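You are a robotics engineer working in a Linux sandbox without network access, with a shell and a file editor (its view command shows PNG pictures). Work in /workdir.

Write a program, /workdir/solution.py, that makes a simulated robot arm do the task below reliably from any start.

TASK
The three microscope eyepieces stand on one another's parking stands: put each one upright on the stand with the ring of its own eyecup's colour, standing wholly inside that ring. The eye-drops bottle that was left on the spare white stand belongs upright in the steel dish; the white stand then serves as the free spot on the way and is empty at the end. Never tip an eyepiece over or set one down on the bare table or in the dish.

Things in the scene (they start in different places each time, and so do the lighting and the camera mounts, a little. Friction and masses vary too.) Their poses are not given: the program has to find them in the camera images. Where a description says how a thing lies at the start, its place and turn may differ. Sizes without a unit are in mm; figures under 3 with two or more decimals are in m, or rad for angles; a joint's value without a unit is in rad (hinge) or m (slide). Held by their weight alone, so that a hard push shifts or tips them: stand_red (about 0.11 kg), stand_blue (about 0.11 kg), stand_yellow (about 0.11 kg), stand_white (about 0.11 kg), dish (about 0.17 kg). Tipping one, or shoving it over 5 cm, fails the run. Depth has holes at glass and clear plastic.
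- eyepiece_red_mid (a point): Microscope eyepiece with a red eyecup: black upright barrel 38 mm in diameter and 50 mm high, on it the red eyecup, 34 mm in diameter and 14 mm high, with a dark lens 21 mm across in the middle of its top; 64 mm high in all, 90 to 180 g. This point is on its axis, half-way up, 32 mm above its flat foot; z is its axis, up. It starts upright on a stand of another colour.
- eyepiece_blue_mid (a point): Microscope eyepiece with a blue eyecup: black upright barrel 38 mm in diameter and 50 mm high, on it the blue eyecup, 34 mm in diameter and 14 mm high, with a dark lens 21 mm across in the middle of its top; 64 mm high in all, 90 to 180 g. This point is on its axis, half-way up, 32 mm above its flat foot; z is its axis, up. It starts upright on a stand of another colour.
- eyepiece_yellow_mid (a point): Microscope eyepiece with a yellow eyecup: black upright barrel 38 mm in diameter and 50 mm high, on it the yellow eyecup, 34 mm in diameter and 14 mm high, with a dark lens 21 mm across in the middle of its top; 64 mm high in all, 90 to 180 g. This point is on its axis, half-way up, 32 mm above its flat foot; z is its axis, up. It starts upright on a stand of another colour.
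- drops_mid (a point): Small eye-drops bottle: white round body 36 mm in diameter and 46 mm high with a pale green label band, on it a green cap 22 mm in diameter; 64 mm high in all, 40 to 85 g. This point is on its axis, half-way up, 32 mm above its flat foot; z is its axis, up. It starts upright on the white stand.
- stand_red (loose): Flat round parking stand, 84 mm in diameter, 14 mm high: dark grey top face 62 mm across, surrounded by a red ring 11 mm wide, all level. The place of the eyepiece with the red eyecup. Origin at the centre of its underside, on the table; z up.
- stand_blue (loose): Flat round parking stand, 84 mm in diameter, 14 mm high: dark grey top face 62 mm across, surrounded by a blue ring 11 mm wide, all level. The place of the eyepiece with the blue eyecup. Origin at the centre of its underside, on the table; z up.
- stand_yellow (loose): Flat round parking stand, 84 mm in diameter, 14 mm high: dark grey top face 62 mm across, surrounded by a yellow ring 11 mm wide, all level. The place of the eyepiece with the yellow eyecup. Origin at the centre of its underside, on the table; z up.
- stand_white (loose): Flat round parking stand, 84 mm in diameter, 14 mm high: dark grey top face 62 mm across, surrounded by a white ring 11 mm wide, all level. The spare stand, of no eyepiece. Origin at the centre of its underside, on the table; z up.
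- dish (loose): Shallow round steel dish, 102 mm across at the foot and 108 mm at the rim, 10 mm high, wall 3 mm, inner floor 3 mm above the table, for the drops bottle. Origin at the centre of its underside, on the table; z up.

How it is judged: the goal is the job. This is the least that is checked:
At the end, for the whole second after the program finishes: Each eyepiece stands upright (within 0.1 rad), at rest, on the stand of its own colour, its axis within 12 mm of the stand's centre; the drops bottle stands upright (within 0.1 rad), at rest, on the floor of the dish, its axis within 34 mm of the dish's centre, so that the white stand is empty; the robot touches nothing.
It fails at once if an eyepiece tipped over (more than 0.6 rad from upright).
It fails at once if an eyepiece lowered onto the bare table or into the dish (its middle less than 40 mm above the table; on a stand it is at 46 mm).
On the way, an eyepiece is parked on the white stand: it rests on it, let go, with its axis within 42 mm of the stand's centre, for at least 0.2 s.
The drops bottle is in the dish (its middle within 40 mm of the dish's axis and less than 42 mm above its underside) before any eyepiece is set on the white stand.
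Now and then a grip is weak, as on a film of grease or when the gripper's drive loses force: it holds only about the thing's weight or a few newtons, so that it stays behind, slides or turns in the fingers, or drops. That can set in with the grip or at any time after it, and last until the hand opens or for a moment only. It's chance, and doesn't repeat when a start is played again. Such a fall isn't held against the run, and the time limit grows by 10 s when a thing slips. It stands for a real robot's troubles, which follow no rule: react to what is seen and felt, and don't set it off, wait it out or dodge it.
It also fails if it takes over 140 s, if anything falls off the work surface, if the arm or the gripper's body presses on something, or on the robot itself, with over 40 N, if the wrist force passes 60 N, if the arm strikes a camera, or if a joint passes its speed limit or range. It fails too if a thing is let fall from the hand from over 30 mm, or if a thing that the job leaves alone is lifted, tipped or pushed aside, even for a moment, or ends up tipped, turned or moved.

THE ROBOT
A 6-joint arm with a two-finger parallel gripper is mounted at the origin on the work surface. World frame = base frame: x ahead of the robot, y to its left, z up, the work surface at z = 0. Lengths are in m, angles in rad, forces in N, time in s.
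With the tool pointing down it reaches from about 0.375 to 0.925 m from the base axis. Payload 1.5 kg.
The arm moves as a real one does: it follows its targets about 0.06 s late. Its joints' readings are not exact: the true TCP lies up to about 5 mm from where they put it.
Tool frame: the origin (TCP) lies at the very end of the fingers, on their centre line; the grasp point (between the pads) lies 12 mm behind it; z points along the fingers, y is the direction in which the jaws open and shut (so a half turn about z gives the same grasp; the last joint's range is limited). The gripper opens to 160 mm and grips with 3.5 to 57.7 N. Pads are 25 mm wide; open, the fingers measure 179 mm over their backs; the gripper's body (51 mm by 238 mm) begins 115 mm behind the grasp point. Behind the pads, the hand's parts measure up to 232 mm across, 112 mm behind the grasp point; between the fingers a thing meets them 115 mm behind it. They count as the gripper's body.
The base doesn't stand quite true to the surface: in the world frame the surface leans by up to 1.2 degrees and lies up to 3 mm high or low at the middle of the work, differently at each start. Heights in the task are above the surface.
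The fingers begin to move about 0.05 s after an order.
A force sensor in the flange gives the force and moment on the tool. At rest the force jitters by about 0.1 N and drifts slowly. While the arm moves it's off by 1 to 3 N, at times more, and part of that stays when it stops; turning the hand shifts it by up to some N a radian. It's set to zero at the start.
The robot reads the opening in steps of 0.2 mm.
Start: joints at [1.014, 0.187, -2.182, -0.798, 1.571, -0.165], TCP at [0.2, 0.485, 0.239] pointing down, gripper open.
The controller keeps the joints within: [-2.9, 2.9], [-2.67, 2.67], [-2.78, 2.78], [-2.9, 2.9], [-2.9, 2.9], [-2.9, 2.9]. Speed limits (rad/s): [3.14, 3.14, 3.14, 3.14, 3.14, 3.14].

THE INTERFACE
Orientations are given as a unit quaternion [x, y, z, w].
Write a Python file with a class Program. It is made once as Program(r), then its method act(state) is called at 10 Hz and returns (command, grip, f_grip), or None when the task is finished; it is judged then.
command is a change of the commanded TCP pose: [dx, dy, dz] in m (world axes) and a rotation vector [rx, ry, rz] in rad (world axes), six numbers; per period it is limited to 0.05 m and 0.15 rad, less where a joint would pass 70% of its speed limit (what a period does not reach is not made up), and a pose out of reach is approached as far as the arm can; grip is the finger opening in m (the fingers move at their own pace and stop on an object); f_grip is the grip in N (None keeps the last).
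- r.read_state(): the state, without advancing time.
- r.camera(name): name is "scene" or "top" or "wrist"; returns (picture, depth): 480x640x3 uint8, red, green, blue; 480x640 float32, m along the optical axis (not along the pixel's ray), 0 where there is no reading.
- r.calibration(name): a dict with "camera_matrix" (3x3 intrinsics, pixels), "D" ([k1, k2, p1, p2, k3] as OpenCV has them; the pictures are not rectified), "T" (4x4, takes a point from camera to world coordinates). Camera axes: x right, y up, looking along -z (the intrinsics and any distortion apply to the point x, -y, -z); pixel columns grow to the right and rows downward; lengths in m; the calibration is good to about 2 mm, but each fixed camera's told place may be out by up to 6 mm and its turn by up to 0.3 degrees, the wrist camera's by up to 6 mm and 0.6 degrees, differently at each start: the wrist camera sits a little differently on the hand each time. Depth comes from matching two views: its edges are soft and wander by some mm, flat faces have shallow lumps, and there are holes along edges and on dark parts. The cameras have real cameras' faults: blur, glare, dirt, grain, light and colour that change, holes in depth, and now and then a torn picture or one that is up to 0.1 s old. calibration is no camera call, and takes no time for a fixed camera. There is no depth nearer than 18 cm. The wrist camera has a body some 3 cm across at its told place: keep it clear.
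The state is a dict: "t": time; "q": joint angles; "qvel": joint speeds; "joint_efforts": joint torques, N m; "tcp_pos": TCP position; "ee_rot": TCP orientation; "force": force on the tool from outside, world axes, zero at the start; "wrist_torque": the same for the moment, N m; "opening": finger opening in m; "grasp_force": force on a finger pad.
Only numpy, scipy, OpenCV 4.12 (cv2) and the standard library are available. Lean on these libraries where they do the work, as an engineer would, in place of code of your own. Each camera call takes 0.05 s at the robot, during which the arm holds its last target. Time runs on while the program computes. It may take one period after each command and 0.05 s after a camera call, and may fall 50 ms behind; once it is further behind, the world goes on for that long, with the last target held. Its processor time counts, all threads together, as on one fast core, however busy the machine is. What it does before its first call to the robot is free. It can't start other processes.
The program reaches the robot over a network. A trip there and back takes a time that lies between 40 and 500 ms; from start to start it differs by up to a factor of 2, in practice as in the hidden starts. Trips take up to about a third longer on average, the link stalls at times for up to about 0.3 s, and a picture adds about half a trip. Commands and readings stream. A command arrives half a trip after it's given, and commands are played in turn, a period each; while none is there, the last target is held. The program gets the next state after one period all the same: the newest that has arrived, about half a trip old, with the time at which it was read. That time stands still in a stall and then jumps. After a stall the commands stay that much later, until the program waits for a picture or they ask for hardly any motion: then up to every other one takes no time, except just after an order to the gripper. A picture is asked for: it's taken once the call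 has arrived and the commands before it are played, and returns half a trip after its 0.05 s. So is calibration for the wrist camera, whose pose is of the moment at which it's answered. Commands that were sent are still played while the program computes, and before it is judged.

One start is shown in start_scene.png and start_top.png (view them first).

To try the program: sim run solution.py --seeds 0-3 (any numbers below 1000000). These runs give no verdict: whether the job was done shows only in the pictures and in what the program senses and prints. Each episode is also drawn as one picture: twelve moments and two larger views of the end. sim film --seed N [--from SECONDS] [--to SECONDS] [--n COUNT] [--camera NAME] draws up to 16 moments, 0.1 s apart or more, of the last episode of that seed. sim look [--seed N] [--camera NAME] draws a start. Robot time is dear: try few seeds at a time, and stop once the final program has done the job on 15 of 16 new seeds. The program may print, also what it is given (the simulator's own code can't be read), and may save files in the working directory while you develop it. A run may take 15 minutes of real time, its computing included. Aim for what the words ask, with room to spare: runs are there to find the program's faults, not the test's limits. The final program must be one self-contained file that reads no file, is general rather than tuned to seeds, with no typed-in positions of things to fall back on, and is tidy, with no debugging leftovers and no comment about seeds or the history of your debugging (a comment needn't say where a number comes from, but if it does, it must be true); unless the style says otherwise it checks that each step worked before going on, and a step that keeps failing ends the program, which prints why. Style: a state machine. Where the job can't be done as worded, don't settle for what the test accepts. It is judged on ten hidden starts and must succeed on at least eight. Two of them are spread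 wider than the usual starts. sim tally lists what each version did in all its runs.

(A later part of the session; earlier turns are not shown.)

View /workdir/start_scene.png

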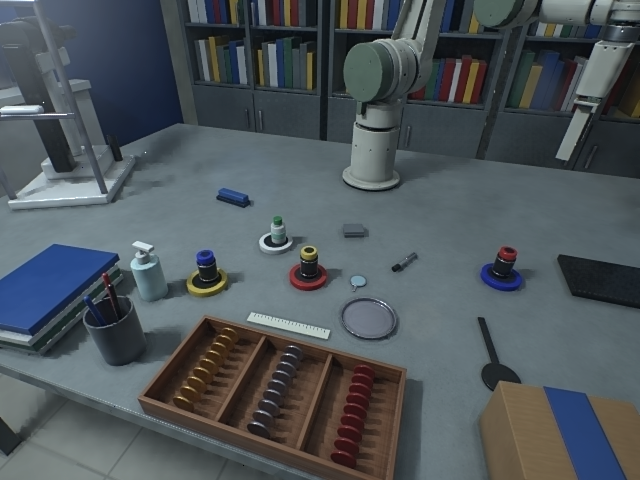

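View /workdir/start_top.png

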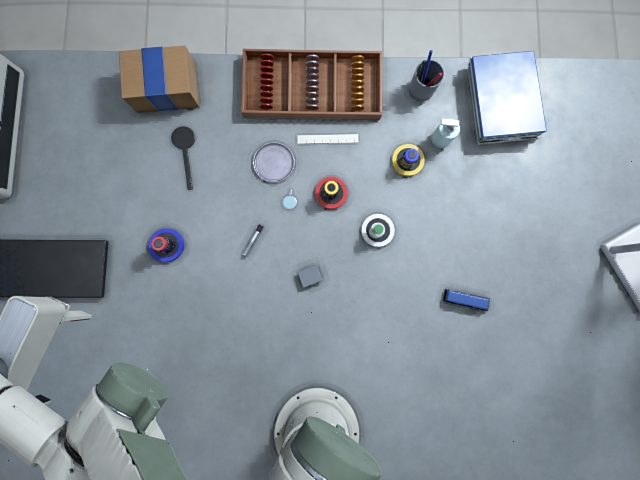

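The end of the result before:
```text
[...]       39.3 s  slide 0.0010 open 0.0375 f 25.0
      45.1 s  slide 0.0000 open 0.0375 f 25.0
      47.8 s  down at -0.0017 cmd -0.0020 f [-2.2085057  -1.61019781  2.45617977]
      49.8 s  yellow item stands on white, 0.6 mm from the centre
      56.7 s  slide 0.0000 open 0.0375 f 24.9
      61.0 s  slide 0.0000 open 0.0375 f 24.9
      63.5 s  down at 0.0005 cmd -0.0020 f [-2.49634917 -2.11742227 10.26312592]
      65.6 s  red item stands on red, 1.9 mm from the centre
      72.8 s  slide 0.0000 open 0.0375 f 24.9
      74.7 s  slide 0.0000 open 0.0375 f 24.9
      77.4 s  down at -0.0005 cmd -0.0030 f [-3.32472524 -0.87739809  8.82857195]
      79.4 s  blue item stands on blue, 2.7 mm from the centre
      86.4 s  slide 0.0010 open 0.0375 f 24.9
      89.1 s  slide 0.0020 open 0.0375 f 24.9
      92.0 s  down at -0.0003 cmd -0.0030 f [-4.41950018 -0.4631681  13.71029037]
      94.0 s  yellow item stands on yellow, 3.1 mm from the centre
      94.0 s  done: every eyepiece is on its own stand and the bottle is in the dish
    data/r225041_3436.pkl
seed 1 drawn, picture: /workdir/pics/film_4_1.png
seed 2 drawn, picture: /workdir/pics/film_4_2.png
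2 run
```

View /workdir/pics/film_4_2.png

```bash
cd /workdir; cat > w.py <<'E'
import pickle,cv2,numpy as np,sys
np.set_printoptions(precision=4,suppress=True,linewidth=160)
shots,log=pickle.load(open(sys.argv[1],'rb'))
W=[s for s in shots if s[0]=='wrist']
ims=[]
for i,s in enumerate(W):
    im=np.ascontiguousarray(s[1][140:400,200:500,::-1]);cv2.putText(im,'%d %.1f'%(i,s[4]['t']),(3,15),0,.5,(0,255,255));ims.append(im)
while len(ims)%6: ims.append(ims[0]*0)
cv2.imwrite('b.png',np.vstack([np.hstack(ims[i:i+6]) for i in range(0,len(ims),6)]))
for a,b in zip(sys.argv[2::2],sys.argv[3::2]):
  print()
  for st,p,o in log:
    if float(a)<st['t']<float(b): print('%.2f'%st['t'],st['tcp_pos'],p-st['tcp_pos'],st['force'].round(1),st['wrist_torque'].round(2),'%.4f %.3f %.1f'%(st['opening'],o,st['grasp_force']), '%.3f'%abs(st['qvel']).max())
E
python3 w.py data/r225041_3436.pkl 27.5 33 74.5 79.5
```

View /workdir/b.png

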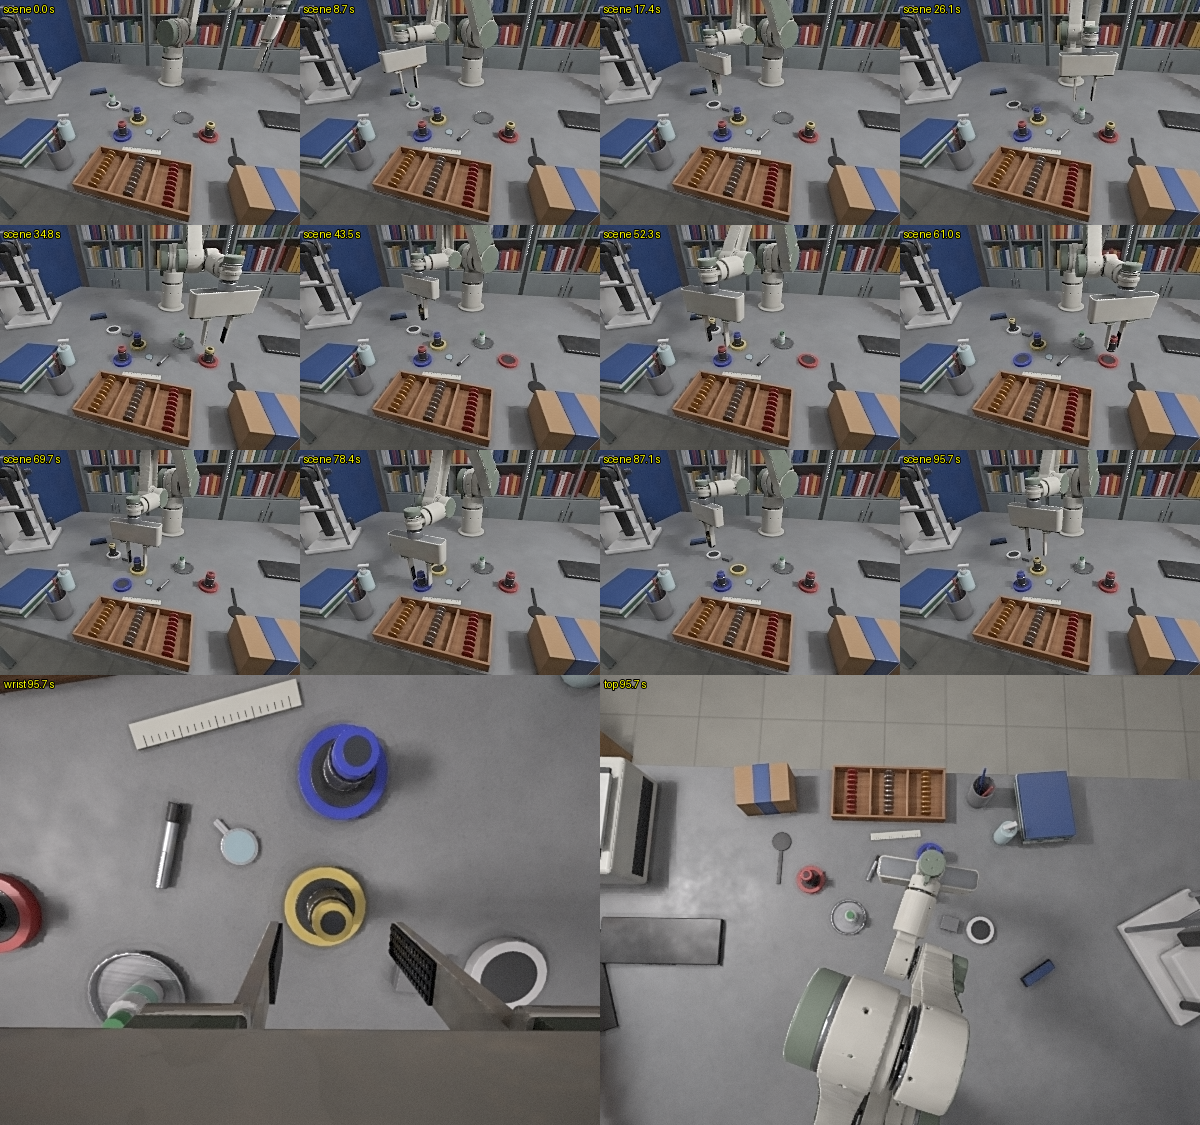

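```text

27.59 [0.5839 0.2593 0.1078] [0.0005 0.0004 0.0012] [-1.5 -1.8  0. ] [-0.03  0.04 -0.01] 0.0760 0.076 0.0 0.005
27.77 [0.5838 0.2593 0.1078] [0.0002 0.0005 0.0002] [-0.9 -1.2 -0.4] [-0.03  0.02 -0.02] 0.0760 0.076 0.0 0.010
28.16 [0.5845 0.2595 0.1087] [-0.0021  0.0003 -0.0047] [-0.9 -1.2 -0.8] [-0.02  0.03 -0.02] 0.0760 0.076 0.0 0.002
28.26 [0.5848 0.2596 0.1089] [-0.0039  0.0003 -0.0087] [-0.9 -1.3 -0.6] [-0.01  0.05 -0.02] 0.0760 0.076 0.0 0.064
28.36 [0.5853 0.2598 0.1071] [-0.0048  0.0002 -0.008 ] [-0.2 -1.4  1.6] [-0.03 -0.04 -0.01] 0.0760 0.076 0.0 0.122
28.46 [0.5814 0.2593 0.1005] [-0.0008  0.0007 -0.0018] [-0.1 -1.2 -0.5] [-0.02  0.06 -0.01] 0.0760 0.076 0.0 0.100
28.56 [0.5797 0.259  0.098 ] [ 0.0008  0.0009 -0.0018] [-1.  -1.7 -0.7] [-0.05  0.08 -0.01] 0.0760 0.076 0.0 0.048
28.66 [0.5814 0.2597 0.0994] [-0.0009  0.0002 -0.0088] [-0.3 -1.6  0.5] [-0.03 -0.   -0.03] 0.0760 0.076 0.0 0.013
28.76 [0.5813 0.2598 0.0986] [-0.0008  0.0002 -0.0165] [-0.9 -1.1  0.2] [-0.04  0.03 -0.02] 0.0760 0.076 0.0 0.074
28.86 [0.5819 0.26   0.096 ] [-0.0014 -0.     -0.0243] [-0.7 -0.8  0.9] [-0.04  0.04 -0.01] 0.0760 0.076 0.0 0.134
28.96 [0.5814 0.2598 0.089 ] [-0.0009  0.0001 -0.0285] [-1.7 -1.4  0.6] [-0.05  0.04 -0.03] 0.0760 0.076 0.0 0.202
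29.06 [0.581  0.2597 0.0791] [-0.0004  0.0002 -0.0291] [-0.8 -2.3  0.3] [-0.05  0.06 -0.02] 0.0760 0.076 0.0 0.249
29.16 [0.5807 0.2596 0.0677] [-0.0001  0.0004 -0.0261] [-0.9 -1.2 -0.1] [-0.03  0.05  0.  ] 0.0760 0.076 0.0 0.271
29.26 [0.5804 0.2595 0.0561] [ 0.0002  0.0004 -0.0201] [-0.9 -1.2  0.3] [-0.02  0.02 -0.01] 0.0760 0.076 0.0 0.258
29.36 [0.5798 0.2593 0.0457] [ 0.0007  0.0006 -0.0122] [-0.2 -1.  -0. ] [-0.04  0.   -0.02] 0.0760 0.076 0.0 0.212
29.46 [0.5794 0.2592 0.0378] [ 0.0011  0.0007 -0.0047] [-0.5 -1.2 -0.5] [ 0.    0.02 -0.03] 0.0760 0.076 0.0 0.144
29.56 [0.58   0.2594 0.0338] [ 0.0005  0.0005 -0.0007] [-0.6 -0.5  0.1] [-0.02 -0.02 -0.02] 0.0760 0.076 0.0 0.063
29.66 [0.5807 0.2596 0.0328] [-0.0001  0.0003  0.0003] [-0.8 -1.  -0.3] [-0.   -0.01 -0.01] 0.0760 0.076 0.0 0.015
29.88 [0.581  0.2597 0.0331] [-0.0005  0.0003  0.    ] [-1.5 -1.5 -0.4] [-0.01  0.03 -0.01] 0.0760 0.068 0.0 0.004
29.98 [0.581  0.2597 0.0331] [-0.0005  0.0002 -0.    ] [-1.4 -1.7 -0.4] [-0.03  0.03 -0.02] 0.0760 0.060 0.0 0.003
30.08 [0.5811 0.2598 0.0332] [-0.0006  0.0002 -0.0001] [-1.8 -1.4 -0.3] [-0.01  0.02 -0.02] 0.0700 0.052 0.0 0.002
30.18 [0.5811 0.2597 0.0332] [-0.0005  0.0002 -0.0001] [-1.4 -0.9 -0.5] [-0.03  0.03 -0.03] 0.0622 0.044 0.0 0.002
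30.28 [0.5811 0.2597 0.0332] [-0.0006  0.0002 -0.0001] [-1.4 -1.1 -0.2] [-0.03  0.01 -0.01] 0.0542 0.036 0.0 0.001
30.38 [0.581  0.2597 0.0331] [-0.0005  0.0002 -0.    ] [-1.3 -1.1 -0.4] [-0.03  0.02 -0.02] 0.0463 0.028 0.0 0.002
30.48 [0.5811 0.2598 0.0332] [-0.0005  0.0002 -0.0001] [-1.4 -2.   0.2] [ 0.02  0.07 -0.04] 0.0387 0.020 0.5 0.060
30.58 [0.5811 0.2598 0.0332] [-0.0005  0.0001 -0.0001] [-1.2 -1.   0.2] [ 0.02  0.08 -0.03] 0.0375 0.012 25.0 0.003
30.68 [0.581  0.2598 0.0332] [-0.0005  0.0001 -0.0001] [-1.9 -1.2  0.5] [ 0.05  0.1  -0.03] 0.0375 0.004 25.0 0.023
30.78 [0.5811 0.2599 0.0332] [-0.0005  0.0001 -0.0001] [-1.5 -0.9 -0.5] [ 0.07  0.04 -0.03] 0.0379 0.000 3.1 0.001
30.88 [0.5811 0.2599 0.0332] [-0.0005  0.0001 -0.0001] [-1.  -0.8 -0.5] [ 0.05  0.04 -0.02] 0.0379 0.000 2.9 0.002
30.98 [0.581  0.2598 0.0331] [-0.0005  0.0001 -0.    ] [-1.4 -1.2 -0.2] [ 0.07  0.02 -0.02] 0.0379 0.000 2.9 0.002
31.16 [0.581  0.2598 0.0332] [-0.0005  0.0001 -0.0001] [-1.2 -0.9 -0.2] [ 0.05  0.02 -0.03] 0.0379 0.000 2.9 0.002
31.26 [0.581  0.2598 0.0332] [-0.0005  0.0002  0.0006] [-1.2 -1.2 -0.3] [ 0.04  0.02 -0.02] 0.0379 0.000 2.9 0.002
31.36 [0.581  0.2598 0.0331] [-0.0005  0.0002  0.0043] [-1.1 -1.3 -0.3] [ 0.06  0.03 -0.03] 0.0379 0.000 2.9 0.002
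31.46 [0.5807 0.2597 0.0332] [-0.0002  0.0002  0.0117] [-1.1 -1.1 -0.8] [ 0.03  0.02 -0.03] 0.0379 0.000 2.9 0.025
31.56 [0.5799 0.2593 0.0351] [0.0006 0.0006 0.0203] [-1.9 -1.4 -1.9] [-0.03  0.06 -0.02] 0.0379 0.000 2.9 0.105
31.66 [0.5799 0.2593 0.0419] [0.0006 0.0006 0.025 ] [-1.1 -2.  -0.1] [-0.05  0.07 -0.03] 0.0379 0.000 2.9 0.212
31.76 [0.5805 0.2595 0.0527] [-0.      0.0005  0.0247] [-1.4 -2.2 -1.6] [-0.07  0.04 -0.04] 0.0379 0.000 2.9 0.279
31.86 [0.5812 0.2599 0.0653] [-0.0007  0.0001  0.0195] [-1.1  0.4 -0.5] [ 0.06  0.05 -0.03] 0.0360 0.000 1.8 0.288
31.96 [0.5814 0.2597 0.0767] [-0.0009  0.0002  0.0082] [-0.7 -0.7 -1.4] [-0.03 -0.01 -0.03] 0.0336 0.000 2.9 0.251
32.06 [0.5809 0.26   0.0847] [-0.0004 -0.      0.0001] [-0.9  1.  -0.3] [ 0.09  0.03 -0.01] 0.0081 0.000 0.0 0.179
32.23 [0.5802 0.2594 0.0847] [0.0003 0.0005 0.0001] [-1.7 -1.4 -0.8] [-0.08  0.09 -0.02] 0.0005 0.000 0.0 0.036
32.33 [0.5803 0.2596 0.0843] [0.0002 0.0004 0.0006] [-0.6 -0.6  0.1] [ 0.    0.01 -0.03] 0.0005 0.009 0.0 0.007
32.43 [0.5801 0.2595 0.084 ] [0.0004 0.0004 0.0008] [-1.6 -1.  -0.3] [-0.02  0.01 -0.03] 0.0005 0.017 0.0 0.004
32.48 [0.5803 0.2596 0.0841] [0.0003 0.0003 0.0007] [-1.2 -0.9  0.3] [ 0.01 -0.   -0.02] 0.0019 0.025 0.0 0.002
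32.63 [0.5802 0.2596 0.0841] [0.0003 0.0004 0.0008] [-1.6 -1.4  0.3] [-0.02 -0.01 -0.03] 0.0142 0.033 0.0 0.004
32.73 [0.5802 0.2595 0.084 ] [0.0004 0.0004 0.0008] [-1.5 -1.2 -0.1] [-0.03  0.01 -0.02] 0.0223 0.041 0.0 0.003
32.83 [0.5803 0.2596 0.0842] [0.0002 0.0003 0.0007] [-1.4 -1.2  0.1] [-0.02  0.02 -0.02] 0.0303 0.049 0.0 0.004
32.93 [0.5803 0.2595 0.0841] [0.0002 0.0004 0.0007] [-1.6 -1.  -0.3] [-0.04  0.02 -0.01] 0.0382 0.057 0.0 0.002

74.58 [ 0.6603 -0.1107  0.0832] [0.0004 0.0001 0.0011] [-2.2 -1.1 -1.4] [-0.02 -0.01 -0.04] 0.0375 0.000 24.9 0.010
74.68 [ 0.6604 -0.1107  0.0835] [0.0003 0.     0.0008] [-2.2 -0.6 -1.4] [-0.    0.01 -0.02] 0.0375 0.000 24.9 0.002
75.05 [ 0.6608 -0.1109  0.084 ] [-0.0001  0.0002  0.0003] [-2.3 -0.8 -1.7] [-0.01 -0.   -0.03] 0.0375 0.000 24.9 0.001
75.15 [ 0.6609 -0.1109  0.0841] [-0.0002  0.0001 -0.0006] [-2.  -0.7 -1.2] [-0.   -0.   -0.02] 0.0375 0.000 24.9 0.002
75.25 [ 0.661  -0.1109  0.0841] [-0.0002  0.0002 -0.005 ] [-2.2 -0.5 -1.3] [-0.01  0.01 -0.02] 0.0375 0.000 24.9 0.002
75.35 [ 0.661  -0.1109  0.0841] [-0.0003  0.0002 -0.0136] [-2.4 -0.6 -1.4] [-0.02  0.02 -0.03] 0.0375 0.000 24.9 0.012
75.45 [ 0.6625 -0.1113  0.0824] [-0.0018  0.0006 -0.0233] [-1.8 -1.  -0.2] [-0.02 -0.07 -0.03] 0.0375 0.000 24.9 0.119
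75.55 [ 0.6626 -0.1114  0.0743] [-0.0019  0.0006 -0.0264] [-1.8 -1.1  0. ] [-0.01 -0.07 -0.03] 0.0375 0.000 24.9 0.224
75.65 [ 0.6619 -0.1112  0.062 ] [-0.0012  0.0004 -0.0228] [-1.7 -0.8 -0.5] [-0.02 -0.03 -0.02] 0.0375 0.000 24.9 0.277
75.75 [ 0.6606 -0.1108  0.0489] [ 0.0001  0.0001 -0.0141] [-2.7 -0.5 -1.7] [-0.01 -0.01 -0.03] 0.0375 0.000 24.9 0.258
75.85 [ 0.6595 -0.1105  0.0384] [ 0.0013 -0.0002 -0.0044] [-2.7 -1.2 -2.5] [-0.01  0.07 -0.01] 0.0375 0.000 24.9 0.178
75.95 [ 0.659  -0.1104  0.0329] [ 0.0017 -0.0004  0.0011] [-2.9 -1.6 -2.1] [-0.01  0.11 -0.01] 0.0375 0.000 24.9 0.085
76.05 [ 0.6602 -0.1108  0.0328] [0.0006 0.     0.0012] [-2.6 -1.3 -2. ] [-0.02  0.05 -0.03] 0.0375 0.000 24.9 0.023
76.22 [ 0.6614 -0.1111  0.0341] [-0.0006  0.0003 -0.001 ] [-1.4 -0.6 -1.2] [-0.02  0.02 -0.02] 0.0375 0.000 24.9 0.004
76.33 [ 0.6614 -0.1111  0.0342] [-0.0007  0.0003 -0.0022] [-1.8 -0.6 -1.2] [-0.02  0.01 -0.03] 0.0375 0.000 24.9 0.002
76.42 [ 0.6615 -0.1111  0.0341] [-0.0008  0.0004 -0.0031] [-1.8 -0.3 -0.9] [-0.01  0.02 -0.02] 0.0375 0.000 24.9 0.027
76.53 [ 0.6614 -0.1111  0.033 ] [-0.0007  0.0003 -0.0029] [-1.8 -1.  -1.8] [-0.02  0.01 -0.03] 0.0375 0.000 24.9 0.033
76.62 [ 0.661  -0.1109  0.0313] [-0.0002  0.0001 -0.0023] [-2.4 -1.2 -1. ] [-0.01  0.02 -0.01] 0.0375 0.000 24.9 0.029
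76.72 [ 0.661  -0.1109  0.0301] [-0.0003  0.0002 -0.0021] [-2.  -0.5 -1.3] [-0.03  0.01 -0.03] 0.0375 0.000 24.9 0.026
76.83 [ 0.6611 -0.1109  0.0292] [-0.0003  0.0001 -0.0022] [-1.8 -0.9 -1.5] [-0.01  0.02 -0.03] 0.0375 0.000 24.9 0.023
76.92 [ 0.6611 -0.1109  0.0281] [-0.0003  0.0002 -0.0021] [-1.8 -0.6 -1.3] [-0.01  0.02 -0.04] 0.0375 0.000 24.9 0.024
77.03 [ 0.6615 -0.1111  0.0276] [-0.0007  0.0003 -0.0025] [-2.4 -1.1 -0.3] [ 0.02  0.06 -0.03] 0.0375 0.000 24.9 0.035
77.12 [ 0.6625 -0.1113  0.0275] [-0.0017  0.0005 -0.0025] [-3.5 -1.1  5.1] [ 0.15  0.31 -0.01] 0.0375 0.000 25.0 0.030
77.22 [ 0.6633 -0.1115  0.0275] [-0.0026  0.0008 -0.0024] [-3.3 -0.9  9.1] [ 0.2   0.53 -0.01] 0.0375 0.000 25.0 0.033
77.40 [ 0.6637 -0.1117  0.0275] [-0.003   0.0009 -0.0025] [-3.3 -0.9  8.8] [ 0.21  0.48 -0.01] 0.0375 0.046 25.0 0.003
77.50 [ 0.6637 -0.1116  0.0275] [-0.003   0.0009 -0.0025] [-3.2 -0.9  9.2] [ 0.19  0.47 -0.  ] 0.0375 0.054 25.0 0.002
77.60 [ 0.6616 -0.1111  0.0253] [-0.0009  0.0004 -0.0003] [-2.  -1.  -2.1] [-0.01  0.12  0.  ] 0.0436 0.062 0.0 0.040
77.70 [ 0.6619 -0.1112  0.0253] [-0.0012  0.0004 -0.0003] [-1.3 -1.   0.2] [-0.03 -0.01 -0.01] 0.0514 0.070 0.0 0.005
77.80 [ 0.6614 -0.1111  0.0249] [-0.0007  0.0003  0.0001] [-1.6 -0.6 -0.7] [-0.01  0.02 -0.03] 0.0593 0.076 0.0 0.003
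77.90 [ 0.6616 -0.1111  0.0251] [-0.0009  0.0003 -0.0001] [-1.5 -1.   0.1] [-0.02  0.01 -0.02] 0.0673 0.076 0.0 0.001
78.00 [ 0.6612 -0.111   0.0248] [-0.0004  0.0003  0.0002] [-1.8 -0.9 -0.7] [-0.    0.03 -0.03] 0.0742 0.076 0.0 0.004
78.17 [ 0.661  -0.111   0.0247] [-0.0003  0.0002  0.0003] [-1.7 -1.4 -0.8] [-0.02  0.02 -0.01] 0.0759 0.076 0.0 0.002
78.27 [ 0.661  -0.1109  0.0247] [-0.0003  0.0002  0.0012] [-1.8 -1.  -0.5] [-0.    0.03 -0.01] 0.0760 0.076 0.0 0.001
78.37 [ 0.661  -0.1109  0.0247] [-0.0002  0.0001  0.0064] [-1.6 -1.2 -1. ] [-0.01  0.   -0.03] 0.0760 0.076 0.0 0.001
78.47 [ 0.6605 -0.1108  0.0244] [0.0002 0.0001 0.0172] [-1.2 -1.2 -1. ] [-0.01 -0.   -0.03] 0.0760 0.076 0.0 0.030
78.57 [ 0.659  -0.1104  0.0268] [ 0.0017 -0.0003  0.0295] [-2.6 -1.4 -1.9] [-0.01  0.06 -0.01] 0.0760 0.076 0.0 0.143
78.67 [ 0.6594 -0.1107  0.0369] [ 0.0013 -0.0001  0.0358] [-1.7 -1.  -1.8] [-0.02  0.07 -0.02] 0.0760 0.076 0.0 0.285
78.77 [ 0.6606 -0.111   0.0526] [0.0001 0.0002 0.0349] [-2.1 -0.3 -1.3] [ 0.    0.04 -0.03] 0.0760 0.076 0.0 0.365
78.87 [ 0.6613 -0.1112  0.07  ] [-0.0006  0.0004  0.028 ] [-1.5 -0.6  0.1] [-0.    0.03 -0.01] 0.0760 0.076 0.0 0.369
78.97 [ 0.6613 -0.1111  0.086 ] [-0.0006  0.0004  0.0171] [-1.3 -1.   1.1] [-0.02  0.   -0.03] 0.0760 0.076 0.0 0.333
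79.07 [ 0.6616 -0.1111  0.0982] [-0.0009  0.0003  0.0059] [-1.1 -1.3  0.9] [-0.03 -0.03 -0.02] 0.0760 0.076 0.0 0.237
79.17 [ 0.662  -0.1112  0.1044] [-0.0012  0.0005 -0.0004] [-0.9 -1.2  0.6] [-0.03 -0.06 -0.02] 0.0760 0.076 0.0 0.117
79.27 [ 0.6611 -0.111   0.1044] [-0.0003  0.0003 -0.0004] [-0.9 -0.5 -0.3] [-0.02 -0.04 -0.02] 0.0760 0.076 0.0 0.025
79.44 [ 0.6604 -0.1109  0.1033] [-0.0001 -0.0002  0.0007] [-1.8 -0.6 -0.4] [-0.02  0.01 -0.02] 0.0760 0.076 0.0 0.007
```

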